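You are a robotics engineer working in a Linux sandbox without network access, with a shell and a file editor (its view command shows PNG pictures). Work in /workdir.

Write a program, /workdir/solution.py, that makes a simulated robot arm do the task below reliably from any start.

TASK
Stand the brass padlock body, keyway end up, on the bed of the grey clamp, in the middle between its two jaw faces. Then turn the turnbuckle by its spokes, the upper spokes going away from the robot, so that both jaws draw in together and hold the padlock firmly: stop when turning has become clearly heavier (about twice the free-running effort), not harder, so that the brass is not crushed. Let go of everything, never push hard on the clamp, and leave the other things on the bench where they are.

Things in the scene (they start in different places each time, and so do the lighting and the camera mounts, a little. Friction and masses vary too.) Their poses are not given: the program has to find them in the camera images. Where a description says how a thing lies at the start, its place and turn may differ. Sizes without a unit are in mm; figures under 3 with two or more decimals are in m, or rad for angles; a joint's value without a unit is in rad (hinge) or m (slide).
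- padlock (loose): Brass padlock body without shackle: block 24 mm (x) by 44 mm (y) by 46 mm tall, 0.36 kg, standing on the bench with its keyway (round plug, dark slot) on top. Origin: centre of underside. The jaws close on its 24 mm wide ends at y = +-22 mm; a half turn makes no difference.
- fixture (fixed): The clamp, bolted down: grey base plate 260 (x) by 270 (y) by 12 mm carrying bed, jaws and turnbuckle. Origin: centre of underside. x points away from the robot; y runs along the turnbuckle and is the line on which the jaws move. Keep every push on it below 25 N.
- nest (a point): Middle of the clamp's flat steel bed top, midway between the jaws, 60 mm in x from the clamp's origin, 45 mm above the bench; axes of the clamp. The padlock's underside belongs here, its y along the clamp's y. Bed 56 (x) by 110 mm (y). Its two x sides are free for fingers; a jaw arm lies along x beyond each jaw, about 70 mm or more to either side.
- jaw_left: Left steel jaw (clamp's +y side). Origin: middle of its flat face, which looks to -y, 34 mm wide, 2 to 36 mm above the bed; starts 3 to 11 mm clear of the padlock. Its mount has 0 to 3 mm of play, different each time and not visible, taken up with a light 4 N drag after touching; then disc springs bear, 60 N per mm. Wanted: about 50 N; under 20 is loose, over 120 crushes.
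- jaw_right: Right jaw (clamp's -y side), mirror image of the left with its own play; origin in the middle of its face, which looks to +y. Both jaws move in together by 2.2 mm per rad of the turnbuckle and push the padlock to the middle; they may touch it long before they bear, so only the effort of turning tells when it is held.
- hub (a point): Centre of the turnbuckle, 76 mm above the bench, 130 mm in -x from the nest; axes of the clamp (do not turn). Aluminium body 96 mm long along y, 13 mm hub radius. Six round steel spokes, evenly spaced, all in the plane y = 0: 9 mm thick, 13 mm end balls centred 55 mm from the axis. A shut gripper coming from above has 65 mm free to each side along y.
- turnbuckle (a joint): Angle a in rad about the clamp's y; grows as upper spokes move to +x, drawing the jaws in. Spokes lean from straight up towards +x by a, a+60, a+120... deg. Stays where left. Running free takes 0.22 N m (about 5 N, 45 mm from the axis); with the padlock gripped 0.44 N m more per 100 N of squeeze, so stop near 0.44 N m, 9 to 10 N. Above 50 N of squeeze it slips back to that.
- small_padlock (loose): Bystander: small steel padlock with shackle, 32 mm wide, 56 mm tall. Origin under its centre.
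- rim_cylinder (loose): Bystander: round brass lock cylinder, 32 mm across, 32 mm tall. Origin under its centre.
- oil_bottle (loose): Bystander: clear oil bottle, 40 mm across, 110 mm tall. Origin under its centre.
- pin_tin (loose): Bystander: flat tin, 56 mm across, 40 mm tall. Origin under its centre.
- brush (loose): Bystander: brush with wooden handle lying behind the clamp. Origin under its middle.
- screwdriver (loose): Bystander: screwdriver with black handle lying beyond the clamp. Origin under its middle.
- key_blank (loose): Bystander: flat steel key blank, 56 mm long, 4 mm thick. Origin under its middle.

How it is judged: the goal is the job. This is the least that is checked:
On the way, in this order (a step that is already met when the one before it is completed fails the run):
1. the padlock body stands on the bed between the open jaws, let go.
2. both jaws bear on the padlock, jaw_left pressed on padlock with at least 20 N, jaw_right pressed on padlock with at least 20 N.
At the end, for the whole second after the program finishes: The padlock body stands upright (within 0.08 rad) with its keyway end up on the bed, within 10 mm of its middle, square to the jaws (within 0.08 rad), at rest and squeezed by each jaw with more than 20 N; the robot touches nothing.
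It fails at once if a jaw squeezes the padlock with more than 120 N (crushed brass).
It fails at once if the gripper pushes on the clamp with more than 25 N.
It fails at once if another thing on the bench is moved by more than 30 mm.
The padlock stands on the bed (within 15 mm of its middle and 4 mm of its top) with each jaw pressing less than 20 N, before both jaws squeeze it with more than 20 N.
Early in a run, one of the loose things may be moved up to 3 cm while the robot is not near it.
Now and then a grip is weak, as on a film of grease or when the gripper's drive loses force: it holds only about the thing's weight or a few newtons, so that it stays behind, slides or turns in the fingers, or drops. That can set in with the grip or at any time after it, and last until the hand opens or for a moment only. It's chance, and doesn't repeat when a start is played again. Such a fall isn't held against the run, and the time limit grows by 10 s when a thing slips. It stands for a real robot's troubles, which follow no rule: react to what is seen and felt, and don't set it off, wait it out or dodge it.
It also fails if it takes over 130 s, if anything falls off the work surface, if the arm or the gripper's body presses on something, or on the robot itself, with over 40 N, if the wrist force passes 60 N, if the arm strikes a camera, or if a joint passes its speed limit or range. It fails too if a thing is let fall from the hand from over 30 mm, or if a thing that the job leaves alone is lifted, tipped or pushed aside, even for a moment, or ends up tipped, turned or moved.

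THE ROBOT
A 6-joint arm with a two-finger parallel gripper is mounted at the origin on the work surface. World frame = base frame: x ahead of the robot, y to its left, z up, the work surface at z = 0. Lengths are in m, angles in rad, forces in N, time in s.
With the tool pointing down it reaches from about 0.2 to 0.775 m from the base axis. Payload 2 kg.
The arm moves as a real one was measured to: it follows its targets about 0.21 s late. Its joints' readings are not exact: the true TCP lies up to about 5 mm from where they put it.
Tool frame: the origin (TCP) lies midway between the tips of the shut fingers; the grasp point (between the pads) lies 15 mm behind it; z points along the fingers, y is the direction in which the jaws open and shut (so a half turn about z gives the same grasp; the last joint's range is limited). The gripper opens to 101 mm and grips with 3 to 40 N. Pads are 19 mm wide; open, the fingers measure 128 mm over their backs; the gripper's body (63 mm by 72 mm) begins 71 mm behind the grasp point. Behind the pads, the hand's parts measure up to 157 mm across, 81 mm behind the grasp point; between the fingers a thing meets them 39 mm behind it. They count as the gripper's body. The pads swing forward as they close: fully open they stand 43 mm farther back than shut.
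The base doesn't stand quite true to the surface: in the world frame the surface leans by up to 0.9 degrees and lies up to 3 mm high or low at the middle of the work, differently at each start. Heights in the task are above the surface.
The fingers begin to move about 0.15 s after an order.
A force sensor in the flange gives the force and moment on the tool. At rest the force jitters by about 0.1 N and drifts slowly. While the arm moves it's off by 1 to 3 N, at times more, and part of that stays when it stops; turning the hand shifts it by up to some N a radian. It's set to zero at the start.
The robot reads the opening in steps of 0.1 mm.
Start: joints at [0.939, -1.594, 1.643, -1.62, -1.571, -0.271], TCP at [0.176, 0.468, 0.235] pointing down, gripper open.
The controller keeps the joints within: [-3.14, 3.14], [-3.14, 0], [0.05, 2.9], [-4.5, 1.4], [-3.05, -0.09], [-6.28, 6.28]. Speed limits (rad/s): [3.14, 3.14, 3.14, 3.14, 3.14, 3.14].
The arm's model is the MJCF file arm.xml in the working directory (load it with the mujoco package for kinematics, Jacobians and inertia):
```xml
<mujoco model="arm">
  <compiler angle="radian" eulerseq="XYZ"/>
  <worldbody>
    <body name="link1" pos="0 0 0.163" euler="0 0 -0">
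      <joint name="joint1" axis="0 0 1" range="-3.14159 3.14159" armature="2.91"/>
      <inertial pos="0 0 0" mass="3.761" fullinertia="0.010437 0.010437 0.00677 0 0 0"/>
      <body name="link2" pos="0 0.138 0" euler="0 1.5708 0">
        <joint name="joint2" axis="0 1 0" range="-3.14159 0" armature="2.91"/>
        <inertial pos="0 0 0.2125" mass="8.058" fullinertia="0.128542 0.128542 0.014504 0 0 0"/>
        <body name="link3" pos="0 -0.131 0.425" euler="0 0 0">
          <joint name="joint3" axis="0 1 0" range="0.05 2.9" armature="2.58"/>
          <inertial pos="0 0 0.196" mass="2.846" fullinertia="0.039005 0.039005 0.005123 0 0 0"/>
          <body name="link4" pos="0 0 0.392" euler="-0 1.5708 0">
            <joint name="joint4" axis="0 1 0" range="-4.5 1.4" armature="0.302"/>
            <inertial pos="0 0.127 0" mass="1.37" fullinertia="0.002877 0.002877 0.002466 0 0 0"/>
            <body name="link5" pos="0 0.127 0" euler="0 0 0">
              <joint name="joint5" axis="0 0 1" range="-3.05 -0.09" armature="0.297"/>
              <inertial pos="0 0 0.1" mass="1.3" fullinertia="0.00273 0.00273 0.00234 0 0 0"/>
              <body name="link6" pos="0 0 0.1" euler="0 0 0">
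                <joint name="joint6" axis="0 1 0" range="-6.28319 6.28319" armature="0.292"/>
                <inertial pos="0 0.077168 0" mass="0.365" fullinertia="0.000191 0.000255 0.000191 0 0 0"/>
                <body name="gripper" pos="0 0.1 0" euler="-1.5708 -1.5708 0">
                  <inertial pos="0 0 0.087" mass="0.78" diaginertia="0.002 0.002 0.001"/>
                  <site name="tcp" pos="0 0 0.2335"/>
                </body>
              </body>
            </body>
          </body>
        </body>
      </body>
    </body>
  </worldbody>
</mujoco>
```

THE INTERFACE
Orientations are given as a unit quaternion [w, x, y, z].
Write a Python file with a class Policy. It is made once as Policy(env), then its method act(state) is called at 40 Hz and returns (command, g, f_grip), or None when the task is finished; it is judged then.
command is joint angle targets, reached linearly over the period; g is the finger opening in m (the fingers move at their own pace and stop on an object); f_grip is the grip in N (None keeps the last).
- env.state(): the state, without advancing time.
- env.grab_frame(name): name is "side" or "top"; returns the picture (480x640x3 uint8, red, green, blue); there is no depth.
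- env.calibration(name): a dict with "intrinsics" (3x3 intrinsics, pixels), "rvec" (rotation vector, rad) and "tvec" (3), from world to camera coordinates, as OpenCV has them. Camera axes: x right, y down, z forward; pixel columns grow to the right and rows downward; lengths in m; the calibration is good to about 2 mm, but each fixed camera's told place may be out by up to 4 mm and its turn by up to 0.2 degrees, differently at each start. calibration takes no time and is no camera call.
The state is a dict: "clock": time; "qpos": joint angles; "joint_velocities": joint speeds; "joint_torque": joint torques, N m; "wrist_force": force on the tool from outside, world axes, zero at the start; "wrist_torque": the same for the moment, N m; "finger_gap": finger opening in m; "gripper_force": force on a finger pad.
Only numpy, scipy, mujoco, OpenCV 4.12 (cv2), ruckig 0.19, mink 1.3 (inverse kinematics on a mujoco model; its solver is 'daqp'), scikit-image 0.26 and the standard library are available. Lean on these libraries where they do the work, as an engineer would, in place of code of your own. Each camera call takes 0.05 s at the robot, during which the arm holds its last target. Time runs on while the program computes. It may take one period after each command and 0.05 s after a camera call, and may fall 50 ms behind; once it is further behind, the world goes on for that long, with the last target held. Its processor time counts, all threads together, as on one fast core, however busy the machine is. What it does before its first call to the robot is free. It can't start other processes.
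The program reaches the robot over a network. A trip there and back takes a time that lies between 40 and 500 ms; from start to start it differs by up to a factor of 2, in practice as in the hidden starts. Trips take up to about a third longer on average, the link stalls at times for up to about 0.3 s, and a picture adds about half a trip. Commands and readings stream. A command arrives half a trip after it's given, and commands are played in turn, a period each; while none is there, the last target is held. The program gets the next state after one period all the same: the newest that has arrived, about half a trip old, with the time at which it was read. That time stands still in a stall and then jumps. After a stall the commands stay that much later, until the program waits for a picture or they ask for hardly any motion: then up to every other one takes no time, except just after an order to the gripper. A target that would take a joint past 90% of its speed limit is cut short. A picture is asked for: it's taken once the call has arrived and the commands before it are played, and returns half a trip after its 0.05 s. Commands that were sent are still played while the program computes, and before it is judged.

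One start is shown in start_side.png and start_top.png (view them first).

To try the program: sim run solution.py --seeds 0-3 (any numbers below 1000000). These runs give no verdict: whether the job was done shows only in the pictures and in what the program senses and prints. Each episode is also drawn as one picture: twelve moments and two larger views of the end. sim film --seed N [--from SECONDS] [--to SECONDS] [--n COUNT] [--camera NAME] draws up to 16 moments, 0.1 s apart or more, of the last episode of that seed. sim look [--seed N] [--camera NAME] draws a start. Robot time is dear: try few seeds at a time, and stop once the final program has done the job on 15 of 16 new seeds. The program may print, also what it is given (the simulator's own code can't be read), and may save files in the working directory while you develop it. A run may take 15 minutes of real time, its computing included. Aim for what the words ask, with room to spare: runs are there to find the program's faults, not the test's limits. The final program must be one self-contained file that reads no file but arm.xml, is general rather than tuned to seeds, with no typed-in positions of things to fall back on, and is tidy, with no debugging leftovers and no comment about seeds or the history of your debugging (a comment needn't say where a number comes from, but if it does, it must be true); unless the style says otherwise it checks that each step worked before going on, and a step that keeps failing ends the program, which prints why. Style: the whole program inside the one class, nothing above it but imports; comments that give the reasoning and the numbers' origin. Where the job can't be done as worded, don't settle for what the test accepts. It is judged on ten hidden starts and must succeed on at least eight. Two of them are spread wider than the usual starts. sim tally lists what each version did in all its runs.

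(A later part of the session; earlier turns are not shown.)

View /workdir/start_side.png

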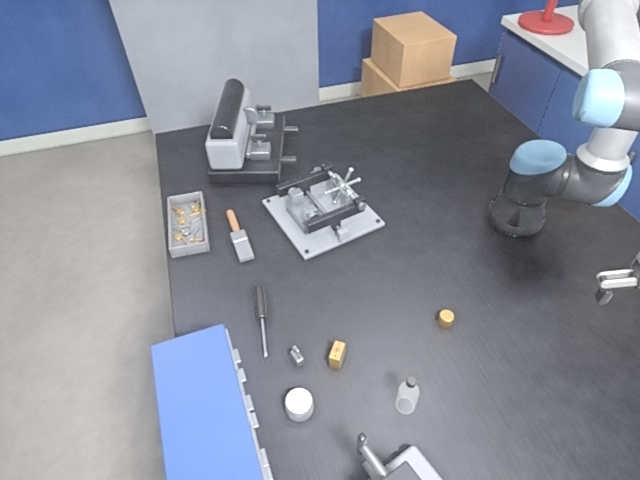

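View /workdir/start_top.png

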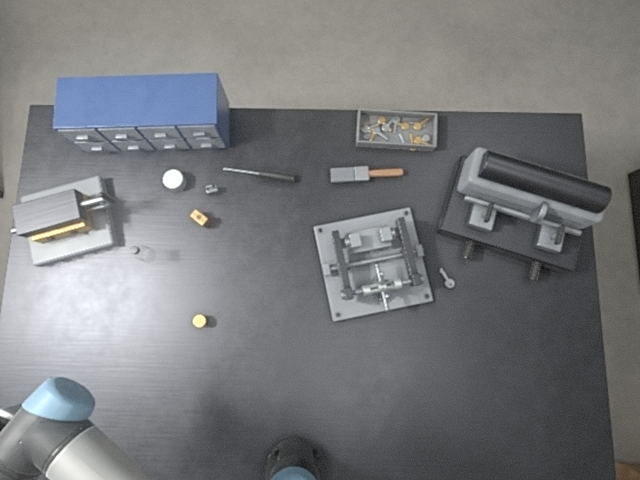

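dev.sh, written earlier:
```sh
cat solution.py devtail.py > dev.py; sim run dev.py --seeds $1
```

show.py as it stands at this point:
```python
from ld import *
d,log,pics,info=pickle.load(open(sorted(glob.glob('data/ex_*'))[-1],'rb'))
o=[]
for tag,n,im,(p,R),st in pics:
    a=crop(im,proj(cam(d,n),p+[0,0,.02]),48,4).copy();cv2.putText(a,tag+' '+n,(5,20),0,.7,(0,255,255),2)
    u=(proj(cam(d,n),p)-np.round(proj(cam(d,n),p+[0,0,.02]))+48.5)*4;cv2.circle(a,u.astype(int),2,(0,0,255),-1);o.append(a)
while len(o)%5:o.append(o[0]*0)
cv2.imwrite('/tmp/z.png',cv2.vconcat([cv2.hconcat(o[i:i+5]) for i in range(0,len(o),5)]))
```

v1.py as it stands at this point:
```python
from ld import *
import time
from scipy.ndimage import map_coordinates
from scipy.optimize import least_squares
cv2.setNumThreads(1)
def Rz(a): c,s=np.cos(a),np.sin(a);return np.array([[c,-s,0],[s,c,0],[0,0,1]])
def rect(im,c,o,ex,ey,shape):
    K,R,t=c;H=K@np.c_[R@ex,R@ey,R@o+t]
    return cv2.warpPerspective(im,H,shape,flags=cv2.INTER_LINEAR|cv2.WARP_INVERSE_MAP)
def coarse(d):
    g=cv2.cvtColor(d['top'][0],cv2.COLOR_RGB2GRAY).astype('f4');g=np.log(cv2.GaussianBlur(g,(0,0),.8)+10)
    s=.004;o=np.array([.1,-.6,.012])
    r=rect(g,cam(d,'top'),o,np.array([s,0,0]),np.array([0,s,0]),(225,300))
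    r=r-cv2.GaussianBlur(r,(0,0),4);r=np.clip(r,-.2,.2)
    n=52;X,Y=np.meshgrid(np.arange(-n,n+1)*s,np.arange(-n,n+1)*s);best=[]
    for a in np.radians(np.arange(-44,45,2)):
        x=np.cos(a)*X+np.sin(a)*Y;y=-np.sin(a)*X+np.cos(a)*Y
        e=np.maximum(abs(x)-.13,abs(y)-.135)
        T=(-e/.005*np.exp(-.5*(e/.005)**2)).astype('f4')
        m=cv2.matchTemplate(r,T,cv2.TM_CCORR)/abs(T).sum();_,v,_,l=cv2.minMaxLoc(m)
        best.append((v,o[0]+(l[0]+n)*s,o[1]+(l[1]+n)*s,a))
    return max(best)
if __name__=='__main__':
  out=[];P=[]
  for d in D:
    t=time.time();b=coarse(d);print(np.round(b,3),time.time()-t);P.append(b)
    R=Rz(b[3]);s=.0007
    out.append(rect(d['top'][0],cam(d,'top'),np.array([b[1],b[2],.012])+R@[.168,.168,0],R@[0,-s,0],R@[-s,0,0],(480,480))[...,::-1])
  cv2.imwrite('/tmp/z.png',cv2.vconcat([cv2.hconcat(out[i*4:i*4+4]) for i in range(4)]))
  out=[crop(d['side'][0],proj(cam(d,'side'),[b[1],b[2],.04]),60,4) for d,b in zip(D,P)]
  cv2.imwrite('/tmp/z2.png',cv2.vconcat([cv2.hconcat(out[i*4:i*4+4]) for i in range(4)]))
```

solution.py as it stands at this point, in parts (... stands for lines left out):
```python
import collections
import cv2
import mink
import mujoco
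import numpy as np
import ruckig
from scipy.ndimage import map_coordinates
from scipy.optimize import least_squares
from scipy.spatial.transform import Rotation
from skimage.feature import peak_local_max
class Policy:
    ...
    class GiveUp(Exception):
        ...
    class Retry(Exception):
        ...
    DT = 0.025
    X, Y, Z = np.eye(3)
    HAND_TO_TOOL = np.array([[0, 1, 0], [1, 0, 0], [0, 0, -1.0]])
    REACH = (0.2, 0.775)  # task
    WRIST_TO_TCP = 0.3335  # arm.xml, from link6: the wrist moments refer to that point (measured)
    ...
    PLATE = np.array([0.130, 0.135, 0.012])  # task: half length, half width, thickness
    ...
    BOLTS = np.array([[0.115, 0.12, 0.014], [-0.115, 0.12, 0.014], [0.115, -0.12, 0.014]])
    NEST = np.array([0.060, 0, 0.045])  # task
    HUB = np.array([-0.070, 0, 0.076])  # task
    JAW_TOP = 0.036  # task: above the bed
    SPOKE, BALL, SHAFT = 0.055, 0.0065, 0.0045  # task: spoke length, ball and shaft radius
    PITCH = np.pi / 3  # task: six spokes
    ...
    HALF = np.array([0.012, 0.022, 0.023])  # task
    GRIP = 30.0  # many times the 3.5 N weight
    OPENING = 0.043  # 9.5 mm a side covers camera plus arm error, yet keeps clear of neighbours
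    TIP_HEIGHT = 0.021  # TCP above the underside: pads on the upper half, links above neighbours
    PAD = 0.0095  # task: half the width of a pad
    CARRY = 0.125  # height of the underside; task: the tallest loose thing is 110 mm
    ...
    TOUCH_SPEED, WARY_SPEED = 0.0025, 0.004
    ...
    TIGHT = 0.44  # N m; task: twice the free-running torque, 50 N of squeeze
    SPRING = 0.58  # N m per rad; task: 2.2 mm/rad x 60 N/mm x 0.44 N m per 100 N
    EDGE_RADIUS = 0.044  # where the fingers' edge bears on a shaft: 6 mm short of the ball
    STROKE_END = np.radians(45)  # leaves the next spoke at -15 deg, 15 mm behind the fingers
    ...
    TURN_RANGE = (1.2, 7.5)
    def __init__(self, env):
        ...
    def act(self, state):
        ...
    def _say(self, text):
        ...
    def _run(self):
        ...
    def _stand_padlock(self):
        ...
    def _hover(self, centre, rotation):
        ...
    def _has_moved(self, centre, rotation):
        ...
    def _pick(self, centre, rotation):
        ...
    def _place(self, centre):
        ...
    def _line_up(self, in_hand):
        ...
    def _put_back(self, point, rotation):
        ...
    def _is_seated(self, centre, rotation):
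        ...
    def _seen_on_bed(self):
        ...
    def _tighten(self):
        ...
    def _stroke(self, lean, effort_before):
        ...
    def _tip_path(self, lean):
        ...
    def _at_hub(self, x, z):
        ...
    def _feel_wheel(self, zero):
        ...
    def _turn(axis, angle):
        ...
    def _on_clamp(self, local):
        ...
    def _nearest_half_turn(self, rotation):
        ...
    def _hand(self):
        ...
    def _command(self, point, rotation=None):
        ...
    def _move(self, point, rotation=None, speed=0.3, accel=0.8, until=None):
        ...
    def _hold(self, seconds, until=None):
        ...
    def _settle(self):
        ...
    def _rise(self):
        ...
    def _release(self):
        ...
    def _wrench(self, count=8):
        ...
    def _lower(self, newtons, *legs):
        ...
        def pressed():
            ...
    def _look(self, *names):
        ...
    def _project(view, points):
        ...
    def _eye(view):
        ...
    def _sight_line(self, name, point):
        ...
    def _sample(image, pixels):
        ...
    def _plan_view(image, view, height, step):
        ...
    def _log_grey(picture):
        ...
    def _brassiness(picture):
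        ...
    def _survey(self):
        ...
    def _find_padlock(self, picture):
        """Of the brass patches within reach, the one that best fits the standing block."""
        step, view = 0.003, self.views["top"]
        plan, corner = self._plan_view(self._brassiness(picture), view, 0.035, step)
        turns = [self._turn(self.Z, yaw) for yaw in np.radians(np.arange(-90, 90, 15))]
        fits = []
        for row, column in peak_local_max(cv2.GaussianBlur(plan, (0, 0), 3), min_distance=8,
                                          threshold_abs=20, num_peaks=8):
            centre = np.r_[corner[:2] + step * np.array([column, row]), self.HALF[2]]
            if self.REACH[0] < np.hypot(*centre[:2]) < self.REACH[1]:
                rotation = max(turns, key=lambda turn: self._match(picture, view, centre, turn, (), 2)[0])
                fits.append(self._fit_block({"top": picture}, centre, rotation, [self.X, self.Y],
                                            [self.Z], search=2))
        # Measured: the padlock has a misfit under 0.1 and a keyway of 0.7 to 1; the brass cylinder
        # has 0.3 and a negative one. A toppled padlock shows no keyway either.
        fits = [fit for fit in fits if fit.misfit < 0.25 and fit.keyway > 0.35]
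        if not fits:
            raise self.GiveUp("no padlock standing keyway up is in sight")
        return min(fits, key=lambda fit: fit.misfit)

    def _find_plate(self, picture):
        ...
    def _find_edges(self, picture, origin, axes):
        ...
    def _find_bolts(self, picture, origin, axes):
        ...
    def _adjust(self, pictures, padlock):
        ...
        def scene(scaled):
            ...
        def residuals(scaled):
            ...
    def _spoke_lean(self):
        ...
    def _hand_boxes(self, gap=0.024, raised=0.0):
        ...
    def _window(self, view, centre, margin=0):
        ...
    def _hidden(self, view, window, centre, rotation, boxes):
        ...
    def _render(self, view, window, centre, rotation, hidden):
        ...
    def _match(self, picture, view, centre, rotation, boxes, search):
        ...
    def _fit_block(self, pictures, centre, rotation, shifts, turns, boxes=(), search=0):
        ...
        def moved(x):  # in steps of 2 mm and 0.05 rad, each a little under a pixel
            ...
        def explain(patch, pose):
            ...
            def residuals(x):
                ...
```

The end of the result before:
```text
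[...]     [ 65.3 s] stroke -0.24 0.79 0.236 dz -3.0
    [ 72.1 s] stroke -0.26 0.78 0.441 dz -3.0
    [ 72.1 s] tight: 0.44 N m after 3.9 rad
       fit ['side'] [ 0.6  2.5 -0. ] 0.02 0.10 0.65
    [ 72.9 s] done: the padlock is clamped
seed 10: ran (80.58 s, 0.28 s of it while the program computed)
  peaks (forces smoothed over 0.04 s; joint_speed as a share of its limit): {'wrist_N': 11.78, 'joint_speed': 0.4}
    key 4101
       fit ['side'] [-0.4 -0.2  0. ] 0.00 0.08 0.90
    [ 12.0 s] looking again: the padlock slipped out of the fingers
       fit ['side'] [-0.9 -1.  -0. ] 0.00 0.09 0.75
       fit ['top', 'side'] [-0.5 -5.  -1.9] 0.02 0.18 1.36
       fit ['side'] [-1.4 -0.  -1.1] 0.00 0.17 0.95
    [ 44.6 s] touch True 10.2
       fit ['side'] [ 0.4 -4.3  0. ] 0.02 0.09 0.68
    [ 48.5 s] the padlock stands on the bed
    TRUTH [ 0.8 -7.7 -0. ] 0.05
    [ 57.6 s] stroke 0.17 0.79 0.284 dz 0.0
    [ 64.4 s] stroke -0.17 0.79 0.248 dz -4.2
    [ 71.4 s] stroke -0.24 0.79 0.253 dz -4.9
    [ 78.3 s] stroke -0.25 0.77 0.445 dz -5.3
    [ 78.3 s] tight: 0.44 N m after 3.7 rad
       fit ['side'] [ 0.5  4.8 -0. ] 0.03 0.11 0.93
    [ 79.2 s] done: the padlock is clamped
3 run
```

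```bash
cd /workdir; sed -n 168,250p solution.py; sed -n 290,425p solution.py; md5sum solution.py
```

```bash
cd /workdir; sim run solution.py --seeds 300-307 | grep -vE "printed"
```

```text
        self.holding = True

    def _place(self, centre):
        """Carry the gripped padlock to the clamp, line it up by sight and lower it by feel."""
        picked_at = self.point, self.rotation
        tcp, hand = self._hand()
        in_hand = hand.T @ (centre - tcp) * [0, 1, 1]  # closing has centred it along x
        yield from self._move(self.point + max(self.CARRY + self.HALF[2] - centre[2], 0.05) * self.Z)
        seat = yield from self._line_up(in_hand)
        if seat is None:
            yield from self._put_back(*picked_at)
            raise self.Retry("the padlock has turned or is sliding in the fingers")

        sideways, up = self.clamp[1].T[1:]
        for sidestep in (0, 0, 0.003, -0.003):
            goal = seat + sidestep * sideways
            yield from self._move(goal + (self.JAW_TOP + 0.004) * up, speed=0.02)
            yield from self._settle()
            # Slowest where a touch is likely: at the jaws' top and at the bed.
            if not (yield from self._lower(2.0, (goal + (self.JAW_TOP - 0.007) * up, self.TOUCH_SPEED),
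                                           (goal + 0.005 * up, self.WARY_SPEED),
                                           (goal - 0.012 * up, self.TOUCH_SPEED))):
                raise self.Retry("the bed was not felt")
            height = (self.point - seat) @ up
            if height < self.JAW_TOP / 2:
                yield from self._settle()
                yield from self._release()
                yield from self._move(self.point + 0.09 * up)
                return
            self._say("the padlock met the top of a jaw")
            yield from self._move(self.point + 0.004 * up)
            # That gives its true height, and so its place on the side camera's line of sight.
            seat = seat + (height - self.JAW_TOP) * self._sight_line("side", seat)
        yield from self._put_back(*picked_at)
        raise self.Retry("the padlock does not go between the jaws")

    def _line_up(self, in_hand):
        """The TCP target that stands the padlock on the nest, or None if it has moved in the grip.

        Cameras and arm together err by more than the 3 mm between padlock and jaw. These errors
        cancel when the held padlock is located against the clamp in the same pictures.
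        """
        forward, sideways, up = self.clamp[1].T
        upright = self._nearest_half_turn(self.clamp[1])
        standing = self._on_clamp(self.NEST + self.HALF[2] * self.Z)

        # Only the top camera tells the clamp's y from height, and an upright hand blocks its
        # view. So the hand leans to the right until the camera looks in past it, 27 deg off axis.
        angle = np.clip(0.47 - np.arctan(self._sight_line("top", standing) @ sideways), 0.2, 0.6)
        leaning = self._turn(forward, angle) @ upright
        above = standing + (self.CARRY - self.NEST[2]) * up
        yield from self._move(above - upright @ in_hand, upright)
        yield from self._move(above - leaning @ in_hand, leaning)
        yield from self._hold(0.35)
        pictures = self._look("top", "side")
        tcp, hand = self._hand()
        fit = self._fit_block(pictures, tcp + hand @ in_hand, hand, np.eye(3), [hand[:, 0]],
                              self._hand_boxes(), search=10)
        swing = Rotation.from_matrix(hand.T @ fit.rotation).magnitude()
        if swing > 0.15 or fit.misfit > 0.4:  # a square grip reads up to 0.07 and 0.3 (measured)
            return None
        offset = upright @ in_hand + fit.centre - (tcp + hand @ in_hand)

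        # Upright and lower, the side camera refines x and height and shows any sliding since.
        yield from self._move(standing + (self.JAW_TOP + 0.012) * up - offset, upright)
        yield from self._hold(0.35)
        pictures = self._look("side")
        tcp, hand = self._hand()
        fit = self._fit_block(pictures, tcp + offset, hand, [forward, up], [],
                              self._hand_boxes(), search=8)
        if np.linalg.norm(fit.centre - tcp - offset) > 0.012 or fit.misfit > 0.4:
            return None
        # Along this line of sight the top camera's y and the height at which the padlock was
        # gripped are about equally good guides (measured), unless it has clearly slid.
        offset = fit.centre - tcp
        rise = (offset - hand @ in_hand) @ up
        if abs(rise) < 0.013:
            offset -= 0.5 * rise * self._sight_line("side", fit.centre)
        self.arm_error = (offset @ forward) * forward  # the pads centre the padlock along x
        return standing - offset

    def _put_back(self, point, rotation):
        """Set the padlock down where it was picked; let go, it stands square again."""
            if effort < 0.1 or abs(ahead) > 0.25:
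                misses += 1
                self._say("the wheel did not follow the stroke")
                if misses == 3:
                    raise self.GiveUp("three strokes failed to turn the turnbuckle")
                continue
            turned += reached + ahead - start
            # Tips that are too low take the spoke too far, and act at a shorter lever than
            # reckoned. Correcting most of that each time evens out the pictures' noise.
            low = ahead * self.EDGE_RADIUS / np.sin(self.STROKE_END)
            self.arm_error = self.arm_error - 0.7 * np.clip(low, -0.007, 0.007) * self.clamp[1][:, 2]
        raise self.GiveUp("the jaws should have closed, but turning never became heavier")

    def _stroke(self, lean, effort_before):
        """Push the spoke at `lean` forward. Returns the lean reached and the torque felt there."""
        over = self.SPOKE + self.BALL + 0.010
        aim = lean - 0.2  # enter 10 mm behind the spoke
        x, z = self._tip_path(aim)
        yield from self._move(self._at_hub(x, over))
        yield from self._move(self._at_hub(x, z), speed=0.08)
        yield from self._settle()
        zero = self._wrench()  # the sensor's zero shifts with every move
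        efforts = collections.deque([0.0] * 10, maxlen=10)
        for _ in range(round(10 / self.DT)):
            now, effort = self._feel_wheel(zero)
            efforts.append(effort)
            if np.mean(efforts) >= self.TIGHT or now > self.STROKE_END - 0.04:
                break
            # The readings are half a second old. So never aim further past them than the springs
            # could go without passing the stopping torque (plus 0.04 N m for the arm's give).
            # Until the spoke is reached, the last stroke's torque stands in for the felt one.
            load = effort if effort > 0.15 else effort_before
            limit = now + max(self.TIGHT + 0.04 - load, 0) / self.SPRING
            aim = max(aim, min(aim + 0.4 * self.DT, self.STROKE_END, limit))
            yield self._command(self._at_hub(*self._tip_path(aim)))
        x, z = self._tip_path(aim - 0.12)
        yield from self._move(self._at_hub(x, z))
        yield from self._move(self._at_hub(x, over))
        return aim, np.mean(efforts)

    def _tip_path(self, lean):
        """Where (x, z about the hub) the fingers' leading bottom edge is when pushing at `lean`.

        A spoke that leans back meets the flat side of the fingers with its ball. Friction there
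        could jam the wheel, so the fingers rise faster than the ball's surface does (12 against
        6.5 mm/rad about the ball's centre) and friction helps instead. A spoke that leans forward
        meets the edge with its shaft, where friction acts along the spoke and does no harm.
        """
        sin, cos = np.sin(lean), np.cos(lean)
        z = np.where(lean < 0, self.SPOKE * (cos - 1) + self.EDGE_RADIUS + 0.012 * lean,
                     self.EDGE_RADIUS * cos + self.SHAFT * sin)
        return np.minimum(self.SPOKE * sin - self.BALL, (z * sin - self.SHAFT) / cos), z

    def _at_hub(self, x, z):
        """TCP target that puts the shut fingers' leading bottom edge at (x, z) about the hub."""
        return self._on_clamp(self.HUB + [x - self.PAD, 0, z]) - self.arm_error

    def _feel_wheel(self, zero):
        """The lean that the fingers have reached, and the torque they put on the wheel."""
        axes = self.clamp[1]
        leans = np.linspace(-0.9, 0.9, 181)
        x = axes[:, 0] @ (self._hand()[0] - self._at_hub(0, 0))
        lean = np.interp(x, self._tip_path(leans)[0], leans)
        tip = self._tip_path(lean)[1]
        # The contact passes from ball to edge between these leans (measured).
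        contact = tip + (self.SPOKE * np.cos(lean) - tip) * np.interp(lean, [0.2, 0.34], [1, 0])
        force, moment = (self._wrench(5) - zero).reshape(2, 3) @ axes
        # The push is taken from the moment: with its long lever it is far steadier than the force.
        push = (moment[1] + self.PAD * force[2]) / (self.WRIST_TO_TCP + tip - contact)
        return lean, push * contact + force[2] * x

    # ------------------------------------------------------------------ motion and touch

    @staticmethod
    def _turn(axis, angle):
        return Rotation.from_rotvec(np.asarray(axis) * angle).as_matrix()

    def _on_clamp(self, local):
        return self.clamp[0] + np.asarray(local) @ self.clamp[1].T

    def _nearest_half_turn(self, rotation):
        """Of the two hand rotations that give the same grasp, the one nearer the present."""
        return rotation if rotation[:, 0] @ self.rotation[:, 0] > 0 else rotation * [-1, -1, 1]

    def _hand(self):
        self.measured.update(self.state["qpos"])
        pose = self.measured.get_transform_frame_to_world("tcp", "site")
        return pose.translation(), pose.rotation().as_matrix() @ self.HAND_TO_TOOL

    def _command(self, point, rotation=None):
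        if self.holding and self.state["finger_gap"] < 2 * self.HALF[0] - 0.004:
            raise self.Retry("the padlock slipped out of the fingers")
        self.point = point
        self.rotation = self.rotation if rotation is None else rotation
        self.ik_task.set_target(mink.SE3.from_rotation_and_translation(
            mink.SO3.from_matrix(self.rotation @ self.HAND_TO_TOOL), point))
        for _ in range(2):
            step = mink.solve_ik(self.commanded, [self.ik_task], self.DT, "daqp", damping=1e-8)
            self.commanded.integrate_inplace(step, self.DT)
        return self.commanded.q.copy(), self.opening, self.GRIP

    def _move(self, point, rotation=None, speed=0.3, accel=0.8, until=None):
        """Straight, jerk-limited move. Returns True if `until` cut it short."""
        start, facing = self.point, self.rotation
        turn = Rotation.from_matrix((facing if rotation is None else rotation) @ facing.T).as_rotvec()
        # A turn counts as the way travelled 0.25 m from its axis, about where the flange is.
        length = max(np.linalg.norm(point - start), 0.25 * np.linalg.norm(turn), 1e-5)
        wanted = ruckig.InputParameter(1)
        wanted.target_position = [length]
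        wanted.max_velocity, wanted.max_acceleration, wanted.max_jerk = [speed], [accel], [10 * accel]
        profile = ruckig.Trajectory(1)
        ruckig.Ruckig(1).calculate(wanted, profile)
        for t in np.arange(self.DT, profile.duration + self.DT, self.DT):
            share = profile.at_time(min(t, profile.duration))[0][0] / length
            yield self._command(start + share * (point - start), self._turn(turn, share) @ facing)
            if until and until():
                return True
        return False

    def _hold(self, seconds, until=None):
        for _ in range(round(seconds / self.DT)):
            yield self._command(self.point)
            if until and until():
                return True
        return False

    def _settle(self):
        """Wait until the delayed readings show the arm at rest on its target."""
        yield from self._hold(2.0, until=lambda: (
            np.linalg.norm(self._hand()[0] - self.point) < 0.001
            and np.abs(self.state["joint_velocities"]).max() < 0.006))
        yield from self._hold(0.15)

    def _rise(self):
        """Straight up until the fingers are above the spokes and every loose thing."""
        yield from self._move(np.r_[self.point[:2], max(self.point[2], 0.17)])
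8ea727a686559661a70386a9116b5ffa  solution.py
```

```text
seed 300: ran (71.66 s, 0.25 s of it while the program computed)
  peaks (forces smoothed over 0.04 s; joint_speed as a share of its limit): {'wrist_N': 11.77, 'joint_speed': 0.43}
    [  3.5 s] looking again: the padlock is no longer where it was seen
    [ 41.2 s] the padlock stands on the bed
    [ 69.4 s] tight: 0.44 N m after 4.3 rad
    [ 70.2 s] done: the padlock is clamped
seed 301: ran (76.2 s, 0.25 s of it while the program computed)
  peaks (forces smoothed over 0.04 s; joint_speed as a share of its limit): {'wrist_N': 12.53, 'joint_speed': 0.46}
    [  4.6 s] looking again: the padlock is no longer where it was seen
    [ 44.5 s] the padlock stands on the bed
    [ 73.7 s] tight: 0.45 N m after 4.1 rad
    [ 74.7 s] done: the padlock is clamped
seed 302: ran (73.27 s, 0.2 s of it while the program computed)
  peaks (forces smoothed over 0.04 s; joint_speed as a share of its limit): {'wrist_N': 12.1, 'joint_speed': 0.41}
    [  3.8 s] looking again: the padlock is no longer where it was seen
    [ 43.2 s] the padlock stands on the bed
    [ 70.8 s] tight: 0.45 N m after 3.6 rad
    [ 71.8 s] done: the padlock is clamped
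seed 303: ran (78.98 s, 0.18 s of it while the program computed)
  peaks (forces smoothed over 0.04 s; joint_speed as a share of its limit): {'wrist_N': 13.47, 'joint_speed': 0.43}
    [  4.7 s] looking again: the padlock is no longer where it was seen
    [ 47.0 s] the padlock stands on the bed
    [ 76.4 s] tight: 0.45 N m after 4.0 rad
    [ 77.5 s] done: the padlock is clamped
seed 304: ran (74.93 s, 0.21 s of it while the program computed)
  peaks (forces smoothed over 0.04 s; joint_speed as a share of its limit): {'wrist_N': 11.72, 'joint_speed': 0.49}
    [  4.2 s] looking again: the padlock is no longer where it was seen
    [ 44.2 s] the padlock stands on the bed
    [ 72.6 s] tight: 0.44 N m after 4.3 rad
    [ 73.5 s] done: the padlock is clamped
seed 305: ran (77.08 s, 0.19 s of it while the program computed)
  peaks (forces smoothed over 0.04 s; joint_speed as a share of its limit): {'wrist_N': 10.43, 'joint_speed': 0.43}
    [  3.7 s] looking again: the padlock is no longer where it was seen
    [ 41.9 s] the padlock stands on the bed
    [ 74.6 s] tight: 0.44 N m after 4.6 rad
    [ 75.7 s] done: the padlock is clamped
seed 306: ran (78.96 s, 0.16 s of it while the program computed)
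  peaks (forces smoothed over 0.04 s; joint_speed as a share of its limit): {'wrist_N': 10.7, 'joint_speed': 0.42}
    [  3.9 s] looking again: the padlock is no longer where it was seen
    [ 44.0 s] the padlock stands on the bed
    [ 76.6 s] tight: 0.44 N m after 4.4 rad
    [ 77.5 s] done: the padlock is clamped
seed 307: ran (62.18 s, 0.17 s of it while the program computed)
  peaks (forces smoothed over 0.04 s; joint_speed as a share of its limit): {'wrist_N': 11.15, 'joint_speed': 0.43}
    [ 35.1 s] the padlock stands on the bed
    [ 59.9 s] tight: 0.44 N m after 3.3 rad
    [ 60.8 s] done: the padlock is clamped
seed 300 drawn, picture: /workdir/pics/film_63_300.png
seed 301 drawn, picture: /workdir/pics/film_63_301.png
seed 302 drawn, picture: /workdir/pics/film_63_302.png
seed 303 drawn, picture: /workdir/pics/film_63_303.png
seed 304 drawn, picture: /workdir/pics/film_63_304.png
seed 305 drawn, picture: /workdir/pics/film_63_305.png
seed 306 drawn, picture: /workdir/pics/film_63_306.png
seed 307 drawn, picture: /workdir/pics/film_63_307.png
8 run
```

```bash
cd /workdir; sim run solution.py --seeds 308-315 | grep -vE "printed|drawn"; python - <<'E'
import cv2,glob,numpy as np
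A=[];B=[]
for s in range(300,316):
    im=cv2.imread(sorted(glob.glob('pics/film_*_%d.png'%s))[-1])
    f0=im[0:225,0:300];f1=im[0:225,300:600];end=im[675:,600:]
    a=cv2.resize(f0[85:225,80:240],None,fx=1.5,fy=1.5);b=cv2.resize(f1[85:225,80:240],None,fx=1.5,fy=1.5);c=cv2.resize(end[170:450,160:480],(240,210),interpolation=cv2.INTER_AREA)
    d=cv2.absdiff(a,c);r=cv2.hconcat([a,b,c,cv2.convertScaleAbs(d,alpha=2)]);cv2.putText(r,str(s),(3,205),0,.6,(0,255,255),2);A.append(r)
    e=cv2.resize(end[130:290,220:420],(480,384),interpolation=cv2.INTER_CUBIC);cv2.putText(e,str(s),(3,375),0,.8,(0,255,255),2);B.append(e)
cv2.imwrite('/tmp/z.png',cv2.vconcat([cv2.hconcat(A[i:i+2]) for i in range(0,16,2)]))
cv2.imwrite('/tmp/z2.png',cv2.vconcat([cv2.hconcat(B[i:i+4]) for i in range(0,16,4)]))
E
```

View /tmp/z.png

View /tmp/z2.png

```text
seed 308: ran (76.08 s, 0.25 s of it while the program computed)
  peaks (forces smoothed over 0.04 s; joint_speed as a share of its limit): {'wrist_N': 10.43, 'joint_speed': 0.41}
    [  4.2 s] looking again: the padlock is no longer where it was seen
    [ 42.8 s] the padlock stands on the bed
    [ 73.8 s] tight: 0.44 N m after 4.0 rad
    [ 74.7 s] done: the padlock is clamped
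seed 309: ran (66.37 s, 0.16 s of it while the program computed)
  peaks (forces smoothed over 0.04 s; joint_speed as a share of its limit): {'wrist_N': 11.43, 'joint_speed': 0.44}
    [ 37.5 s] the padlock stands on the bed
    [ 64.0 s] tight: 0.44 N m after 3.5 rad
    [ 64.9 s] done: the padlock is clamped
seed 310: ran (69.73 s, 0.16 s of it while the program computed)
  peaks (forces smoothed over 0.04 s; joint_speed as a share of its limit): {'wrist_N': 10.34, 'joint_speed': 0.41}
    [ 35.2 s] the padlock stands on the bed
    [ 67.4 s] tight: 0.44 N m after 4.3 rad
    [ 68.3 s] done: the padlock is clamped
seed 311: ran (63.5 s, 0.16 s of it while the program computed)
  peaks (forces smoothed over 0.04 s; joint_speed as a share of its limit): {'wrist_N': 11.37, 'joint_speed': 0.4}
    [ 35.1 s] the padlock stands on the bed
    [ 61.1 s] tight: 0.44 N m after 3.5 rad
    [ 62.1 s] done: the padlock is clamped
seed 312: ran (72.48 s, 0.2 s of it while the program computed)
  peaks (forces smoothed over 0.04 s; joint_speed as a share of its limit): {'wrist_N': 11.67, 'joint_speed': 0.39}
    [  4.0 s] looking again: the padlock is no longer where it was seen
    [ 41.9 s] the padlock stands on the bed
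    [ 70.2 s] tight: 0.44 N m after 4.3 rad
    [ 71.0 s] done: the padlock is clamped
seed 313: ran (79.31 s, 0.27 s of it while the program computed)
  peaks (forces smoothed over 0.04 s; joint_speed as a share of its limit): {'wrist_N': 11.3, 'joint_speed': 0.42}
    [  4.3 s] looking again: the padlock is no longer where it was seen
    [ 43.7 s] the padlock stands on the bed
    [ 76.9 s] tight: 0.44 N m after 4.1 rad
    [ 77.9 s] done: the padlock is clamped
seed 314: ran (81.39 s, 0.17 s of it while the program computed)
  peaks (forces smoothed over 0.04 s; joint_speed as a share of its limit): {'wrist_N': 11.84, 'joint_speed': 0.42}
    [  4.2 s] looking again: the padlock is no longer where it was seen
    [ 44.1 s] the padlock stands on the bed
    [ 78.8 s] tight: 0.45 N m after 4.5 rad
    [ 79.9 s] done: the padlock is clamped
seed 315: ran (74.84 s, 0.19 s of it while the program computed)
  peaks (forces smoothed over 0.04 s; joint_speed as a share of its limit): {'wrist_N': 10.79, 'joint_speed': 0.4}
    [ 38.6 s] the padlock stands on the bed
    [ 72.2 s] tight: 0.44 N m after 3.8 rad
    [ 73.3 s] done: the padlock is clamped
8 run
```

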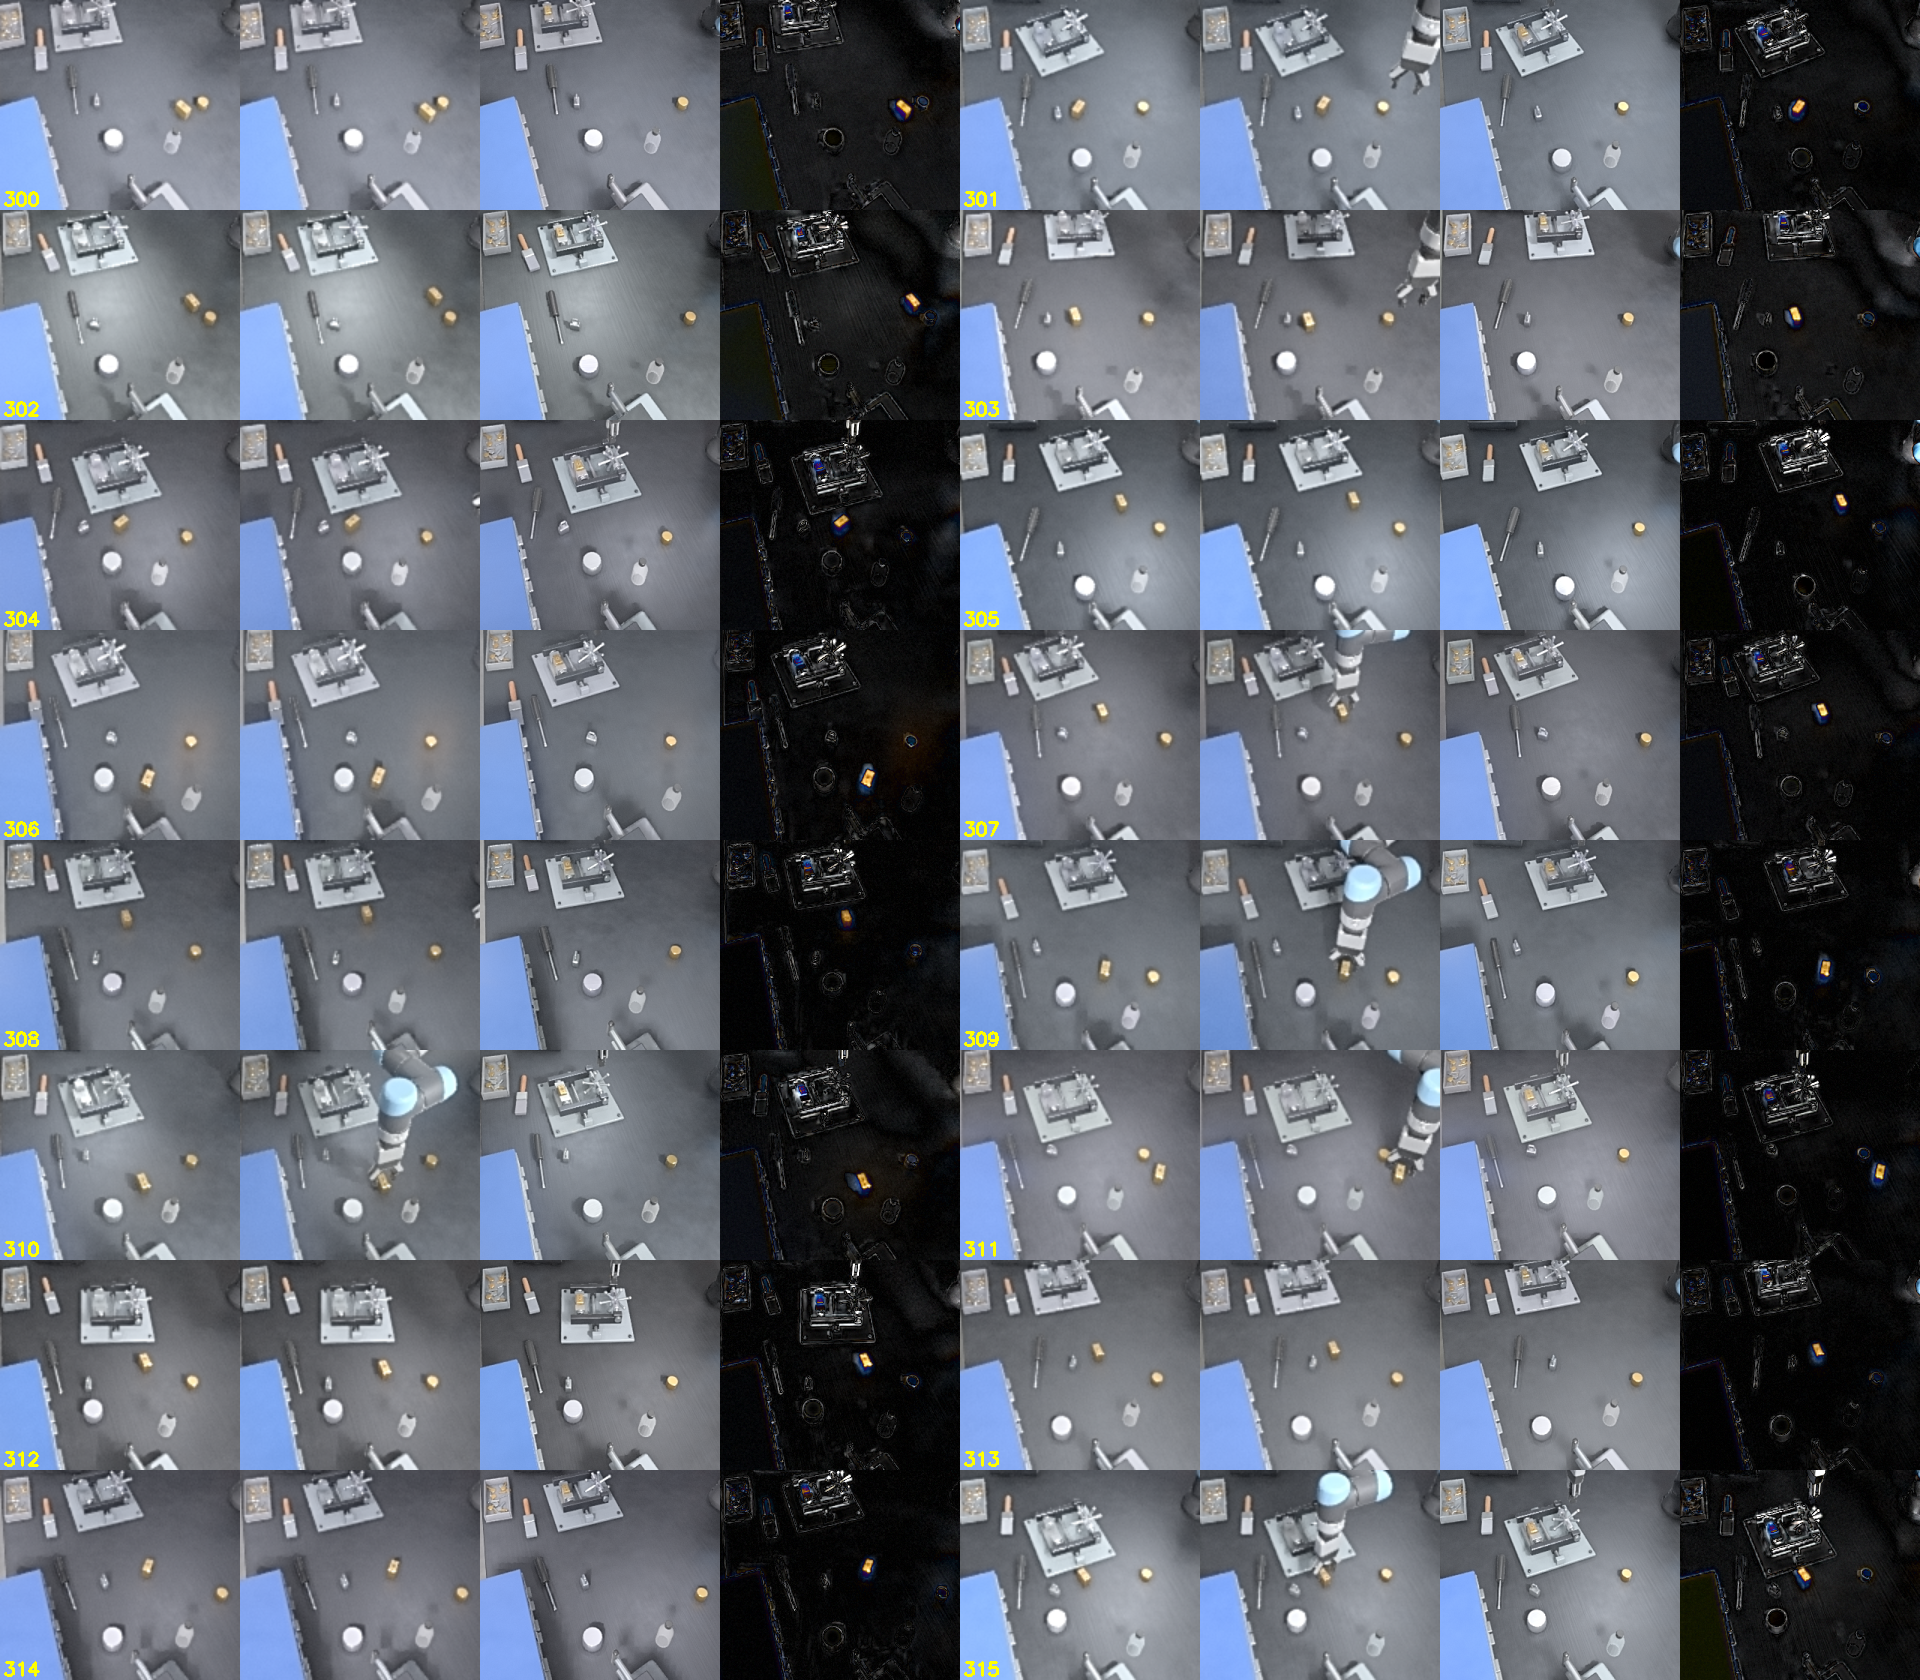

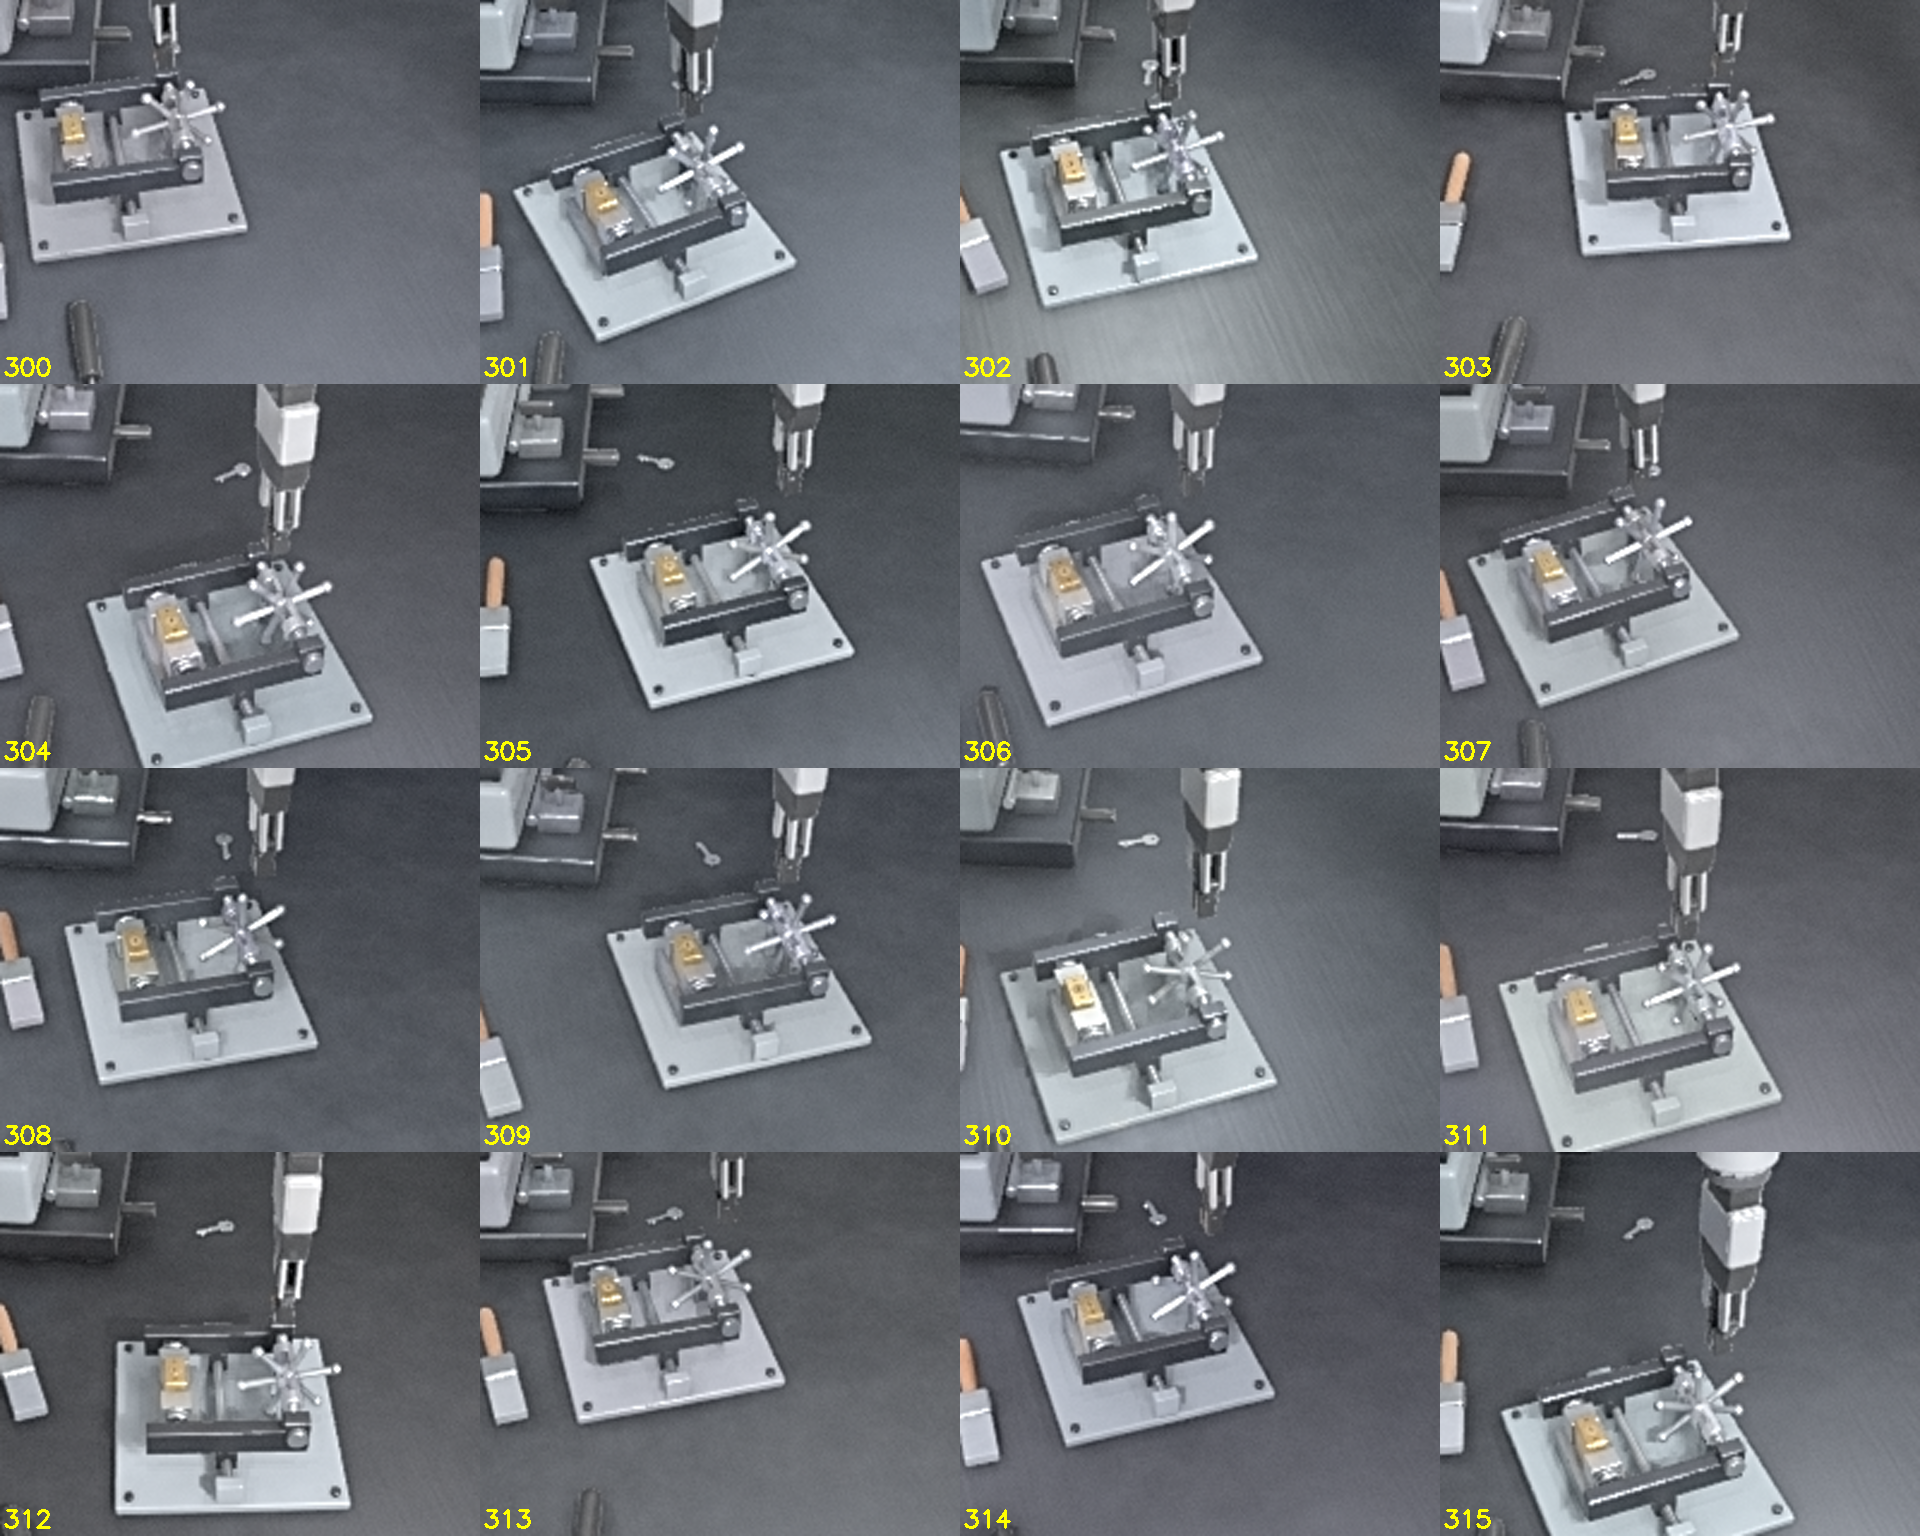

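```bash
cd /workdir; sim tally | tail -25; cp solution.py /tmp/tested.py; sed -i 's/a keyway of 0.7 to 1;/a keyway of 0.6 to 1;/' solution.py; diff /tmp/tested.py solution.py; python -c "
import ast;print('same code:',ast.dump(ast.parse(open('/tmp/tested.py').read()))==ast.dump(ast.parse(open('solution.py').read())))"; mkdir -p dev; mv cap.py ex*.py dev.py devf.py devtail*.py fault.py dev.sh ld.py off*.py pics.py pl.py show.py t[0-9]*.py v*.py data logs dev/; rm -rf __pycache__; ls
```

```text
versions 1-1: 16 runs
version 2, ex.py: 1 runs, on seeds 3; peak wrist force 63 N, highest fall 0 mm, largest shift of a thing to be left alone 0 mm
version 3, ex.py: 1 runs, on seeds 3; peak wrist force 63 N, highest fall 0 mm, largest shift of a thing to be left alone 0 mm
version 4, ex.py: 1 runs, on seeds 3; peak wrist force 16 N, highest fall 0 mm, largest shift of a thing to be left alone 0 mm
version 5, dev.py: 1 runs, on seeds 0; peak wrist force 2 N, highest fall 0 mm, largest shift of a thing to be left alone 0 mm
version 6, dev.py: 1 runs, on seeds 0; peak wrist force 14 N, highest fall 0 mm, largest shift of a thing to be left alone 0 mm
version 7, dev.py: 12 runs, on seeds 0-11; peak wrist force 12 N, highest fall 0 mm, largest shift of a thing to be left alone 0 mm
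version 8, dev.py: 6 runs, on seeds 1,115,120,128,138,143; peak wrist force 12 N, highest fall 0 mm, largest shift of a thing to be left alone 0 mm
version 9, devf.py: 4 runs, on seeds 4-6,10; peak wrist force 28 N, highest fall 10 mm, largest shift of a thing to be left alone 0 mm
version 10, solution.py: 8 runs, on seeds 200-207; peak wrist force 12 N, highest fall 0 mm, largest shift of a thing to be left alone 0 mm
version 11, dev.py: 1 runs, on seeds 200; peak wrist force 12 N, highest fall 0 mm, largest shift of a thing to be left alone 0 mm
version 12, devf.py: 3 runs, on seeds 5,10,200; peak wrist force 12 N, highest fall 0 mm, largest shift of a thing to be left alone 0 mm
version 13, solution.py as it stands: 16 runs, on seeds 300-315; peak wrist force 14 N, highest fall 0 mm, largest shift of a thing to be left alone 0 mm
530c530
<         # Measured: the padlock has a misfit under 0.1 and a keyway of 0.7 to 1; the brass cylinder
---
>         # Measured: the padlock has a misfit under 0.1 and a keyway of 0.6 to 1; the brass cylinder
same code: True
arm.xml
dev
pics
solution.py
start_side.png
start_top.png
```

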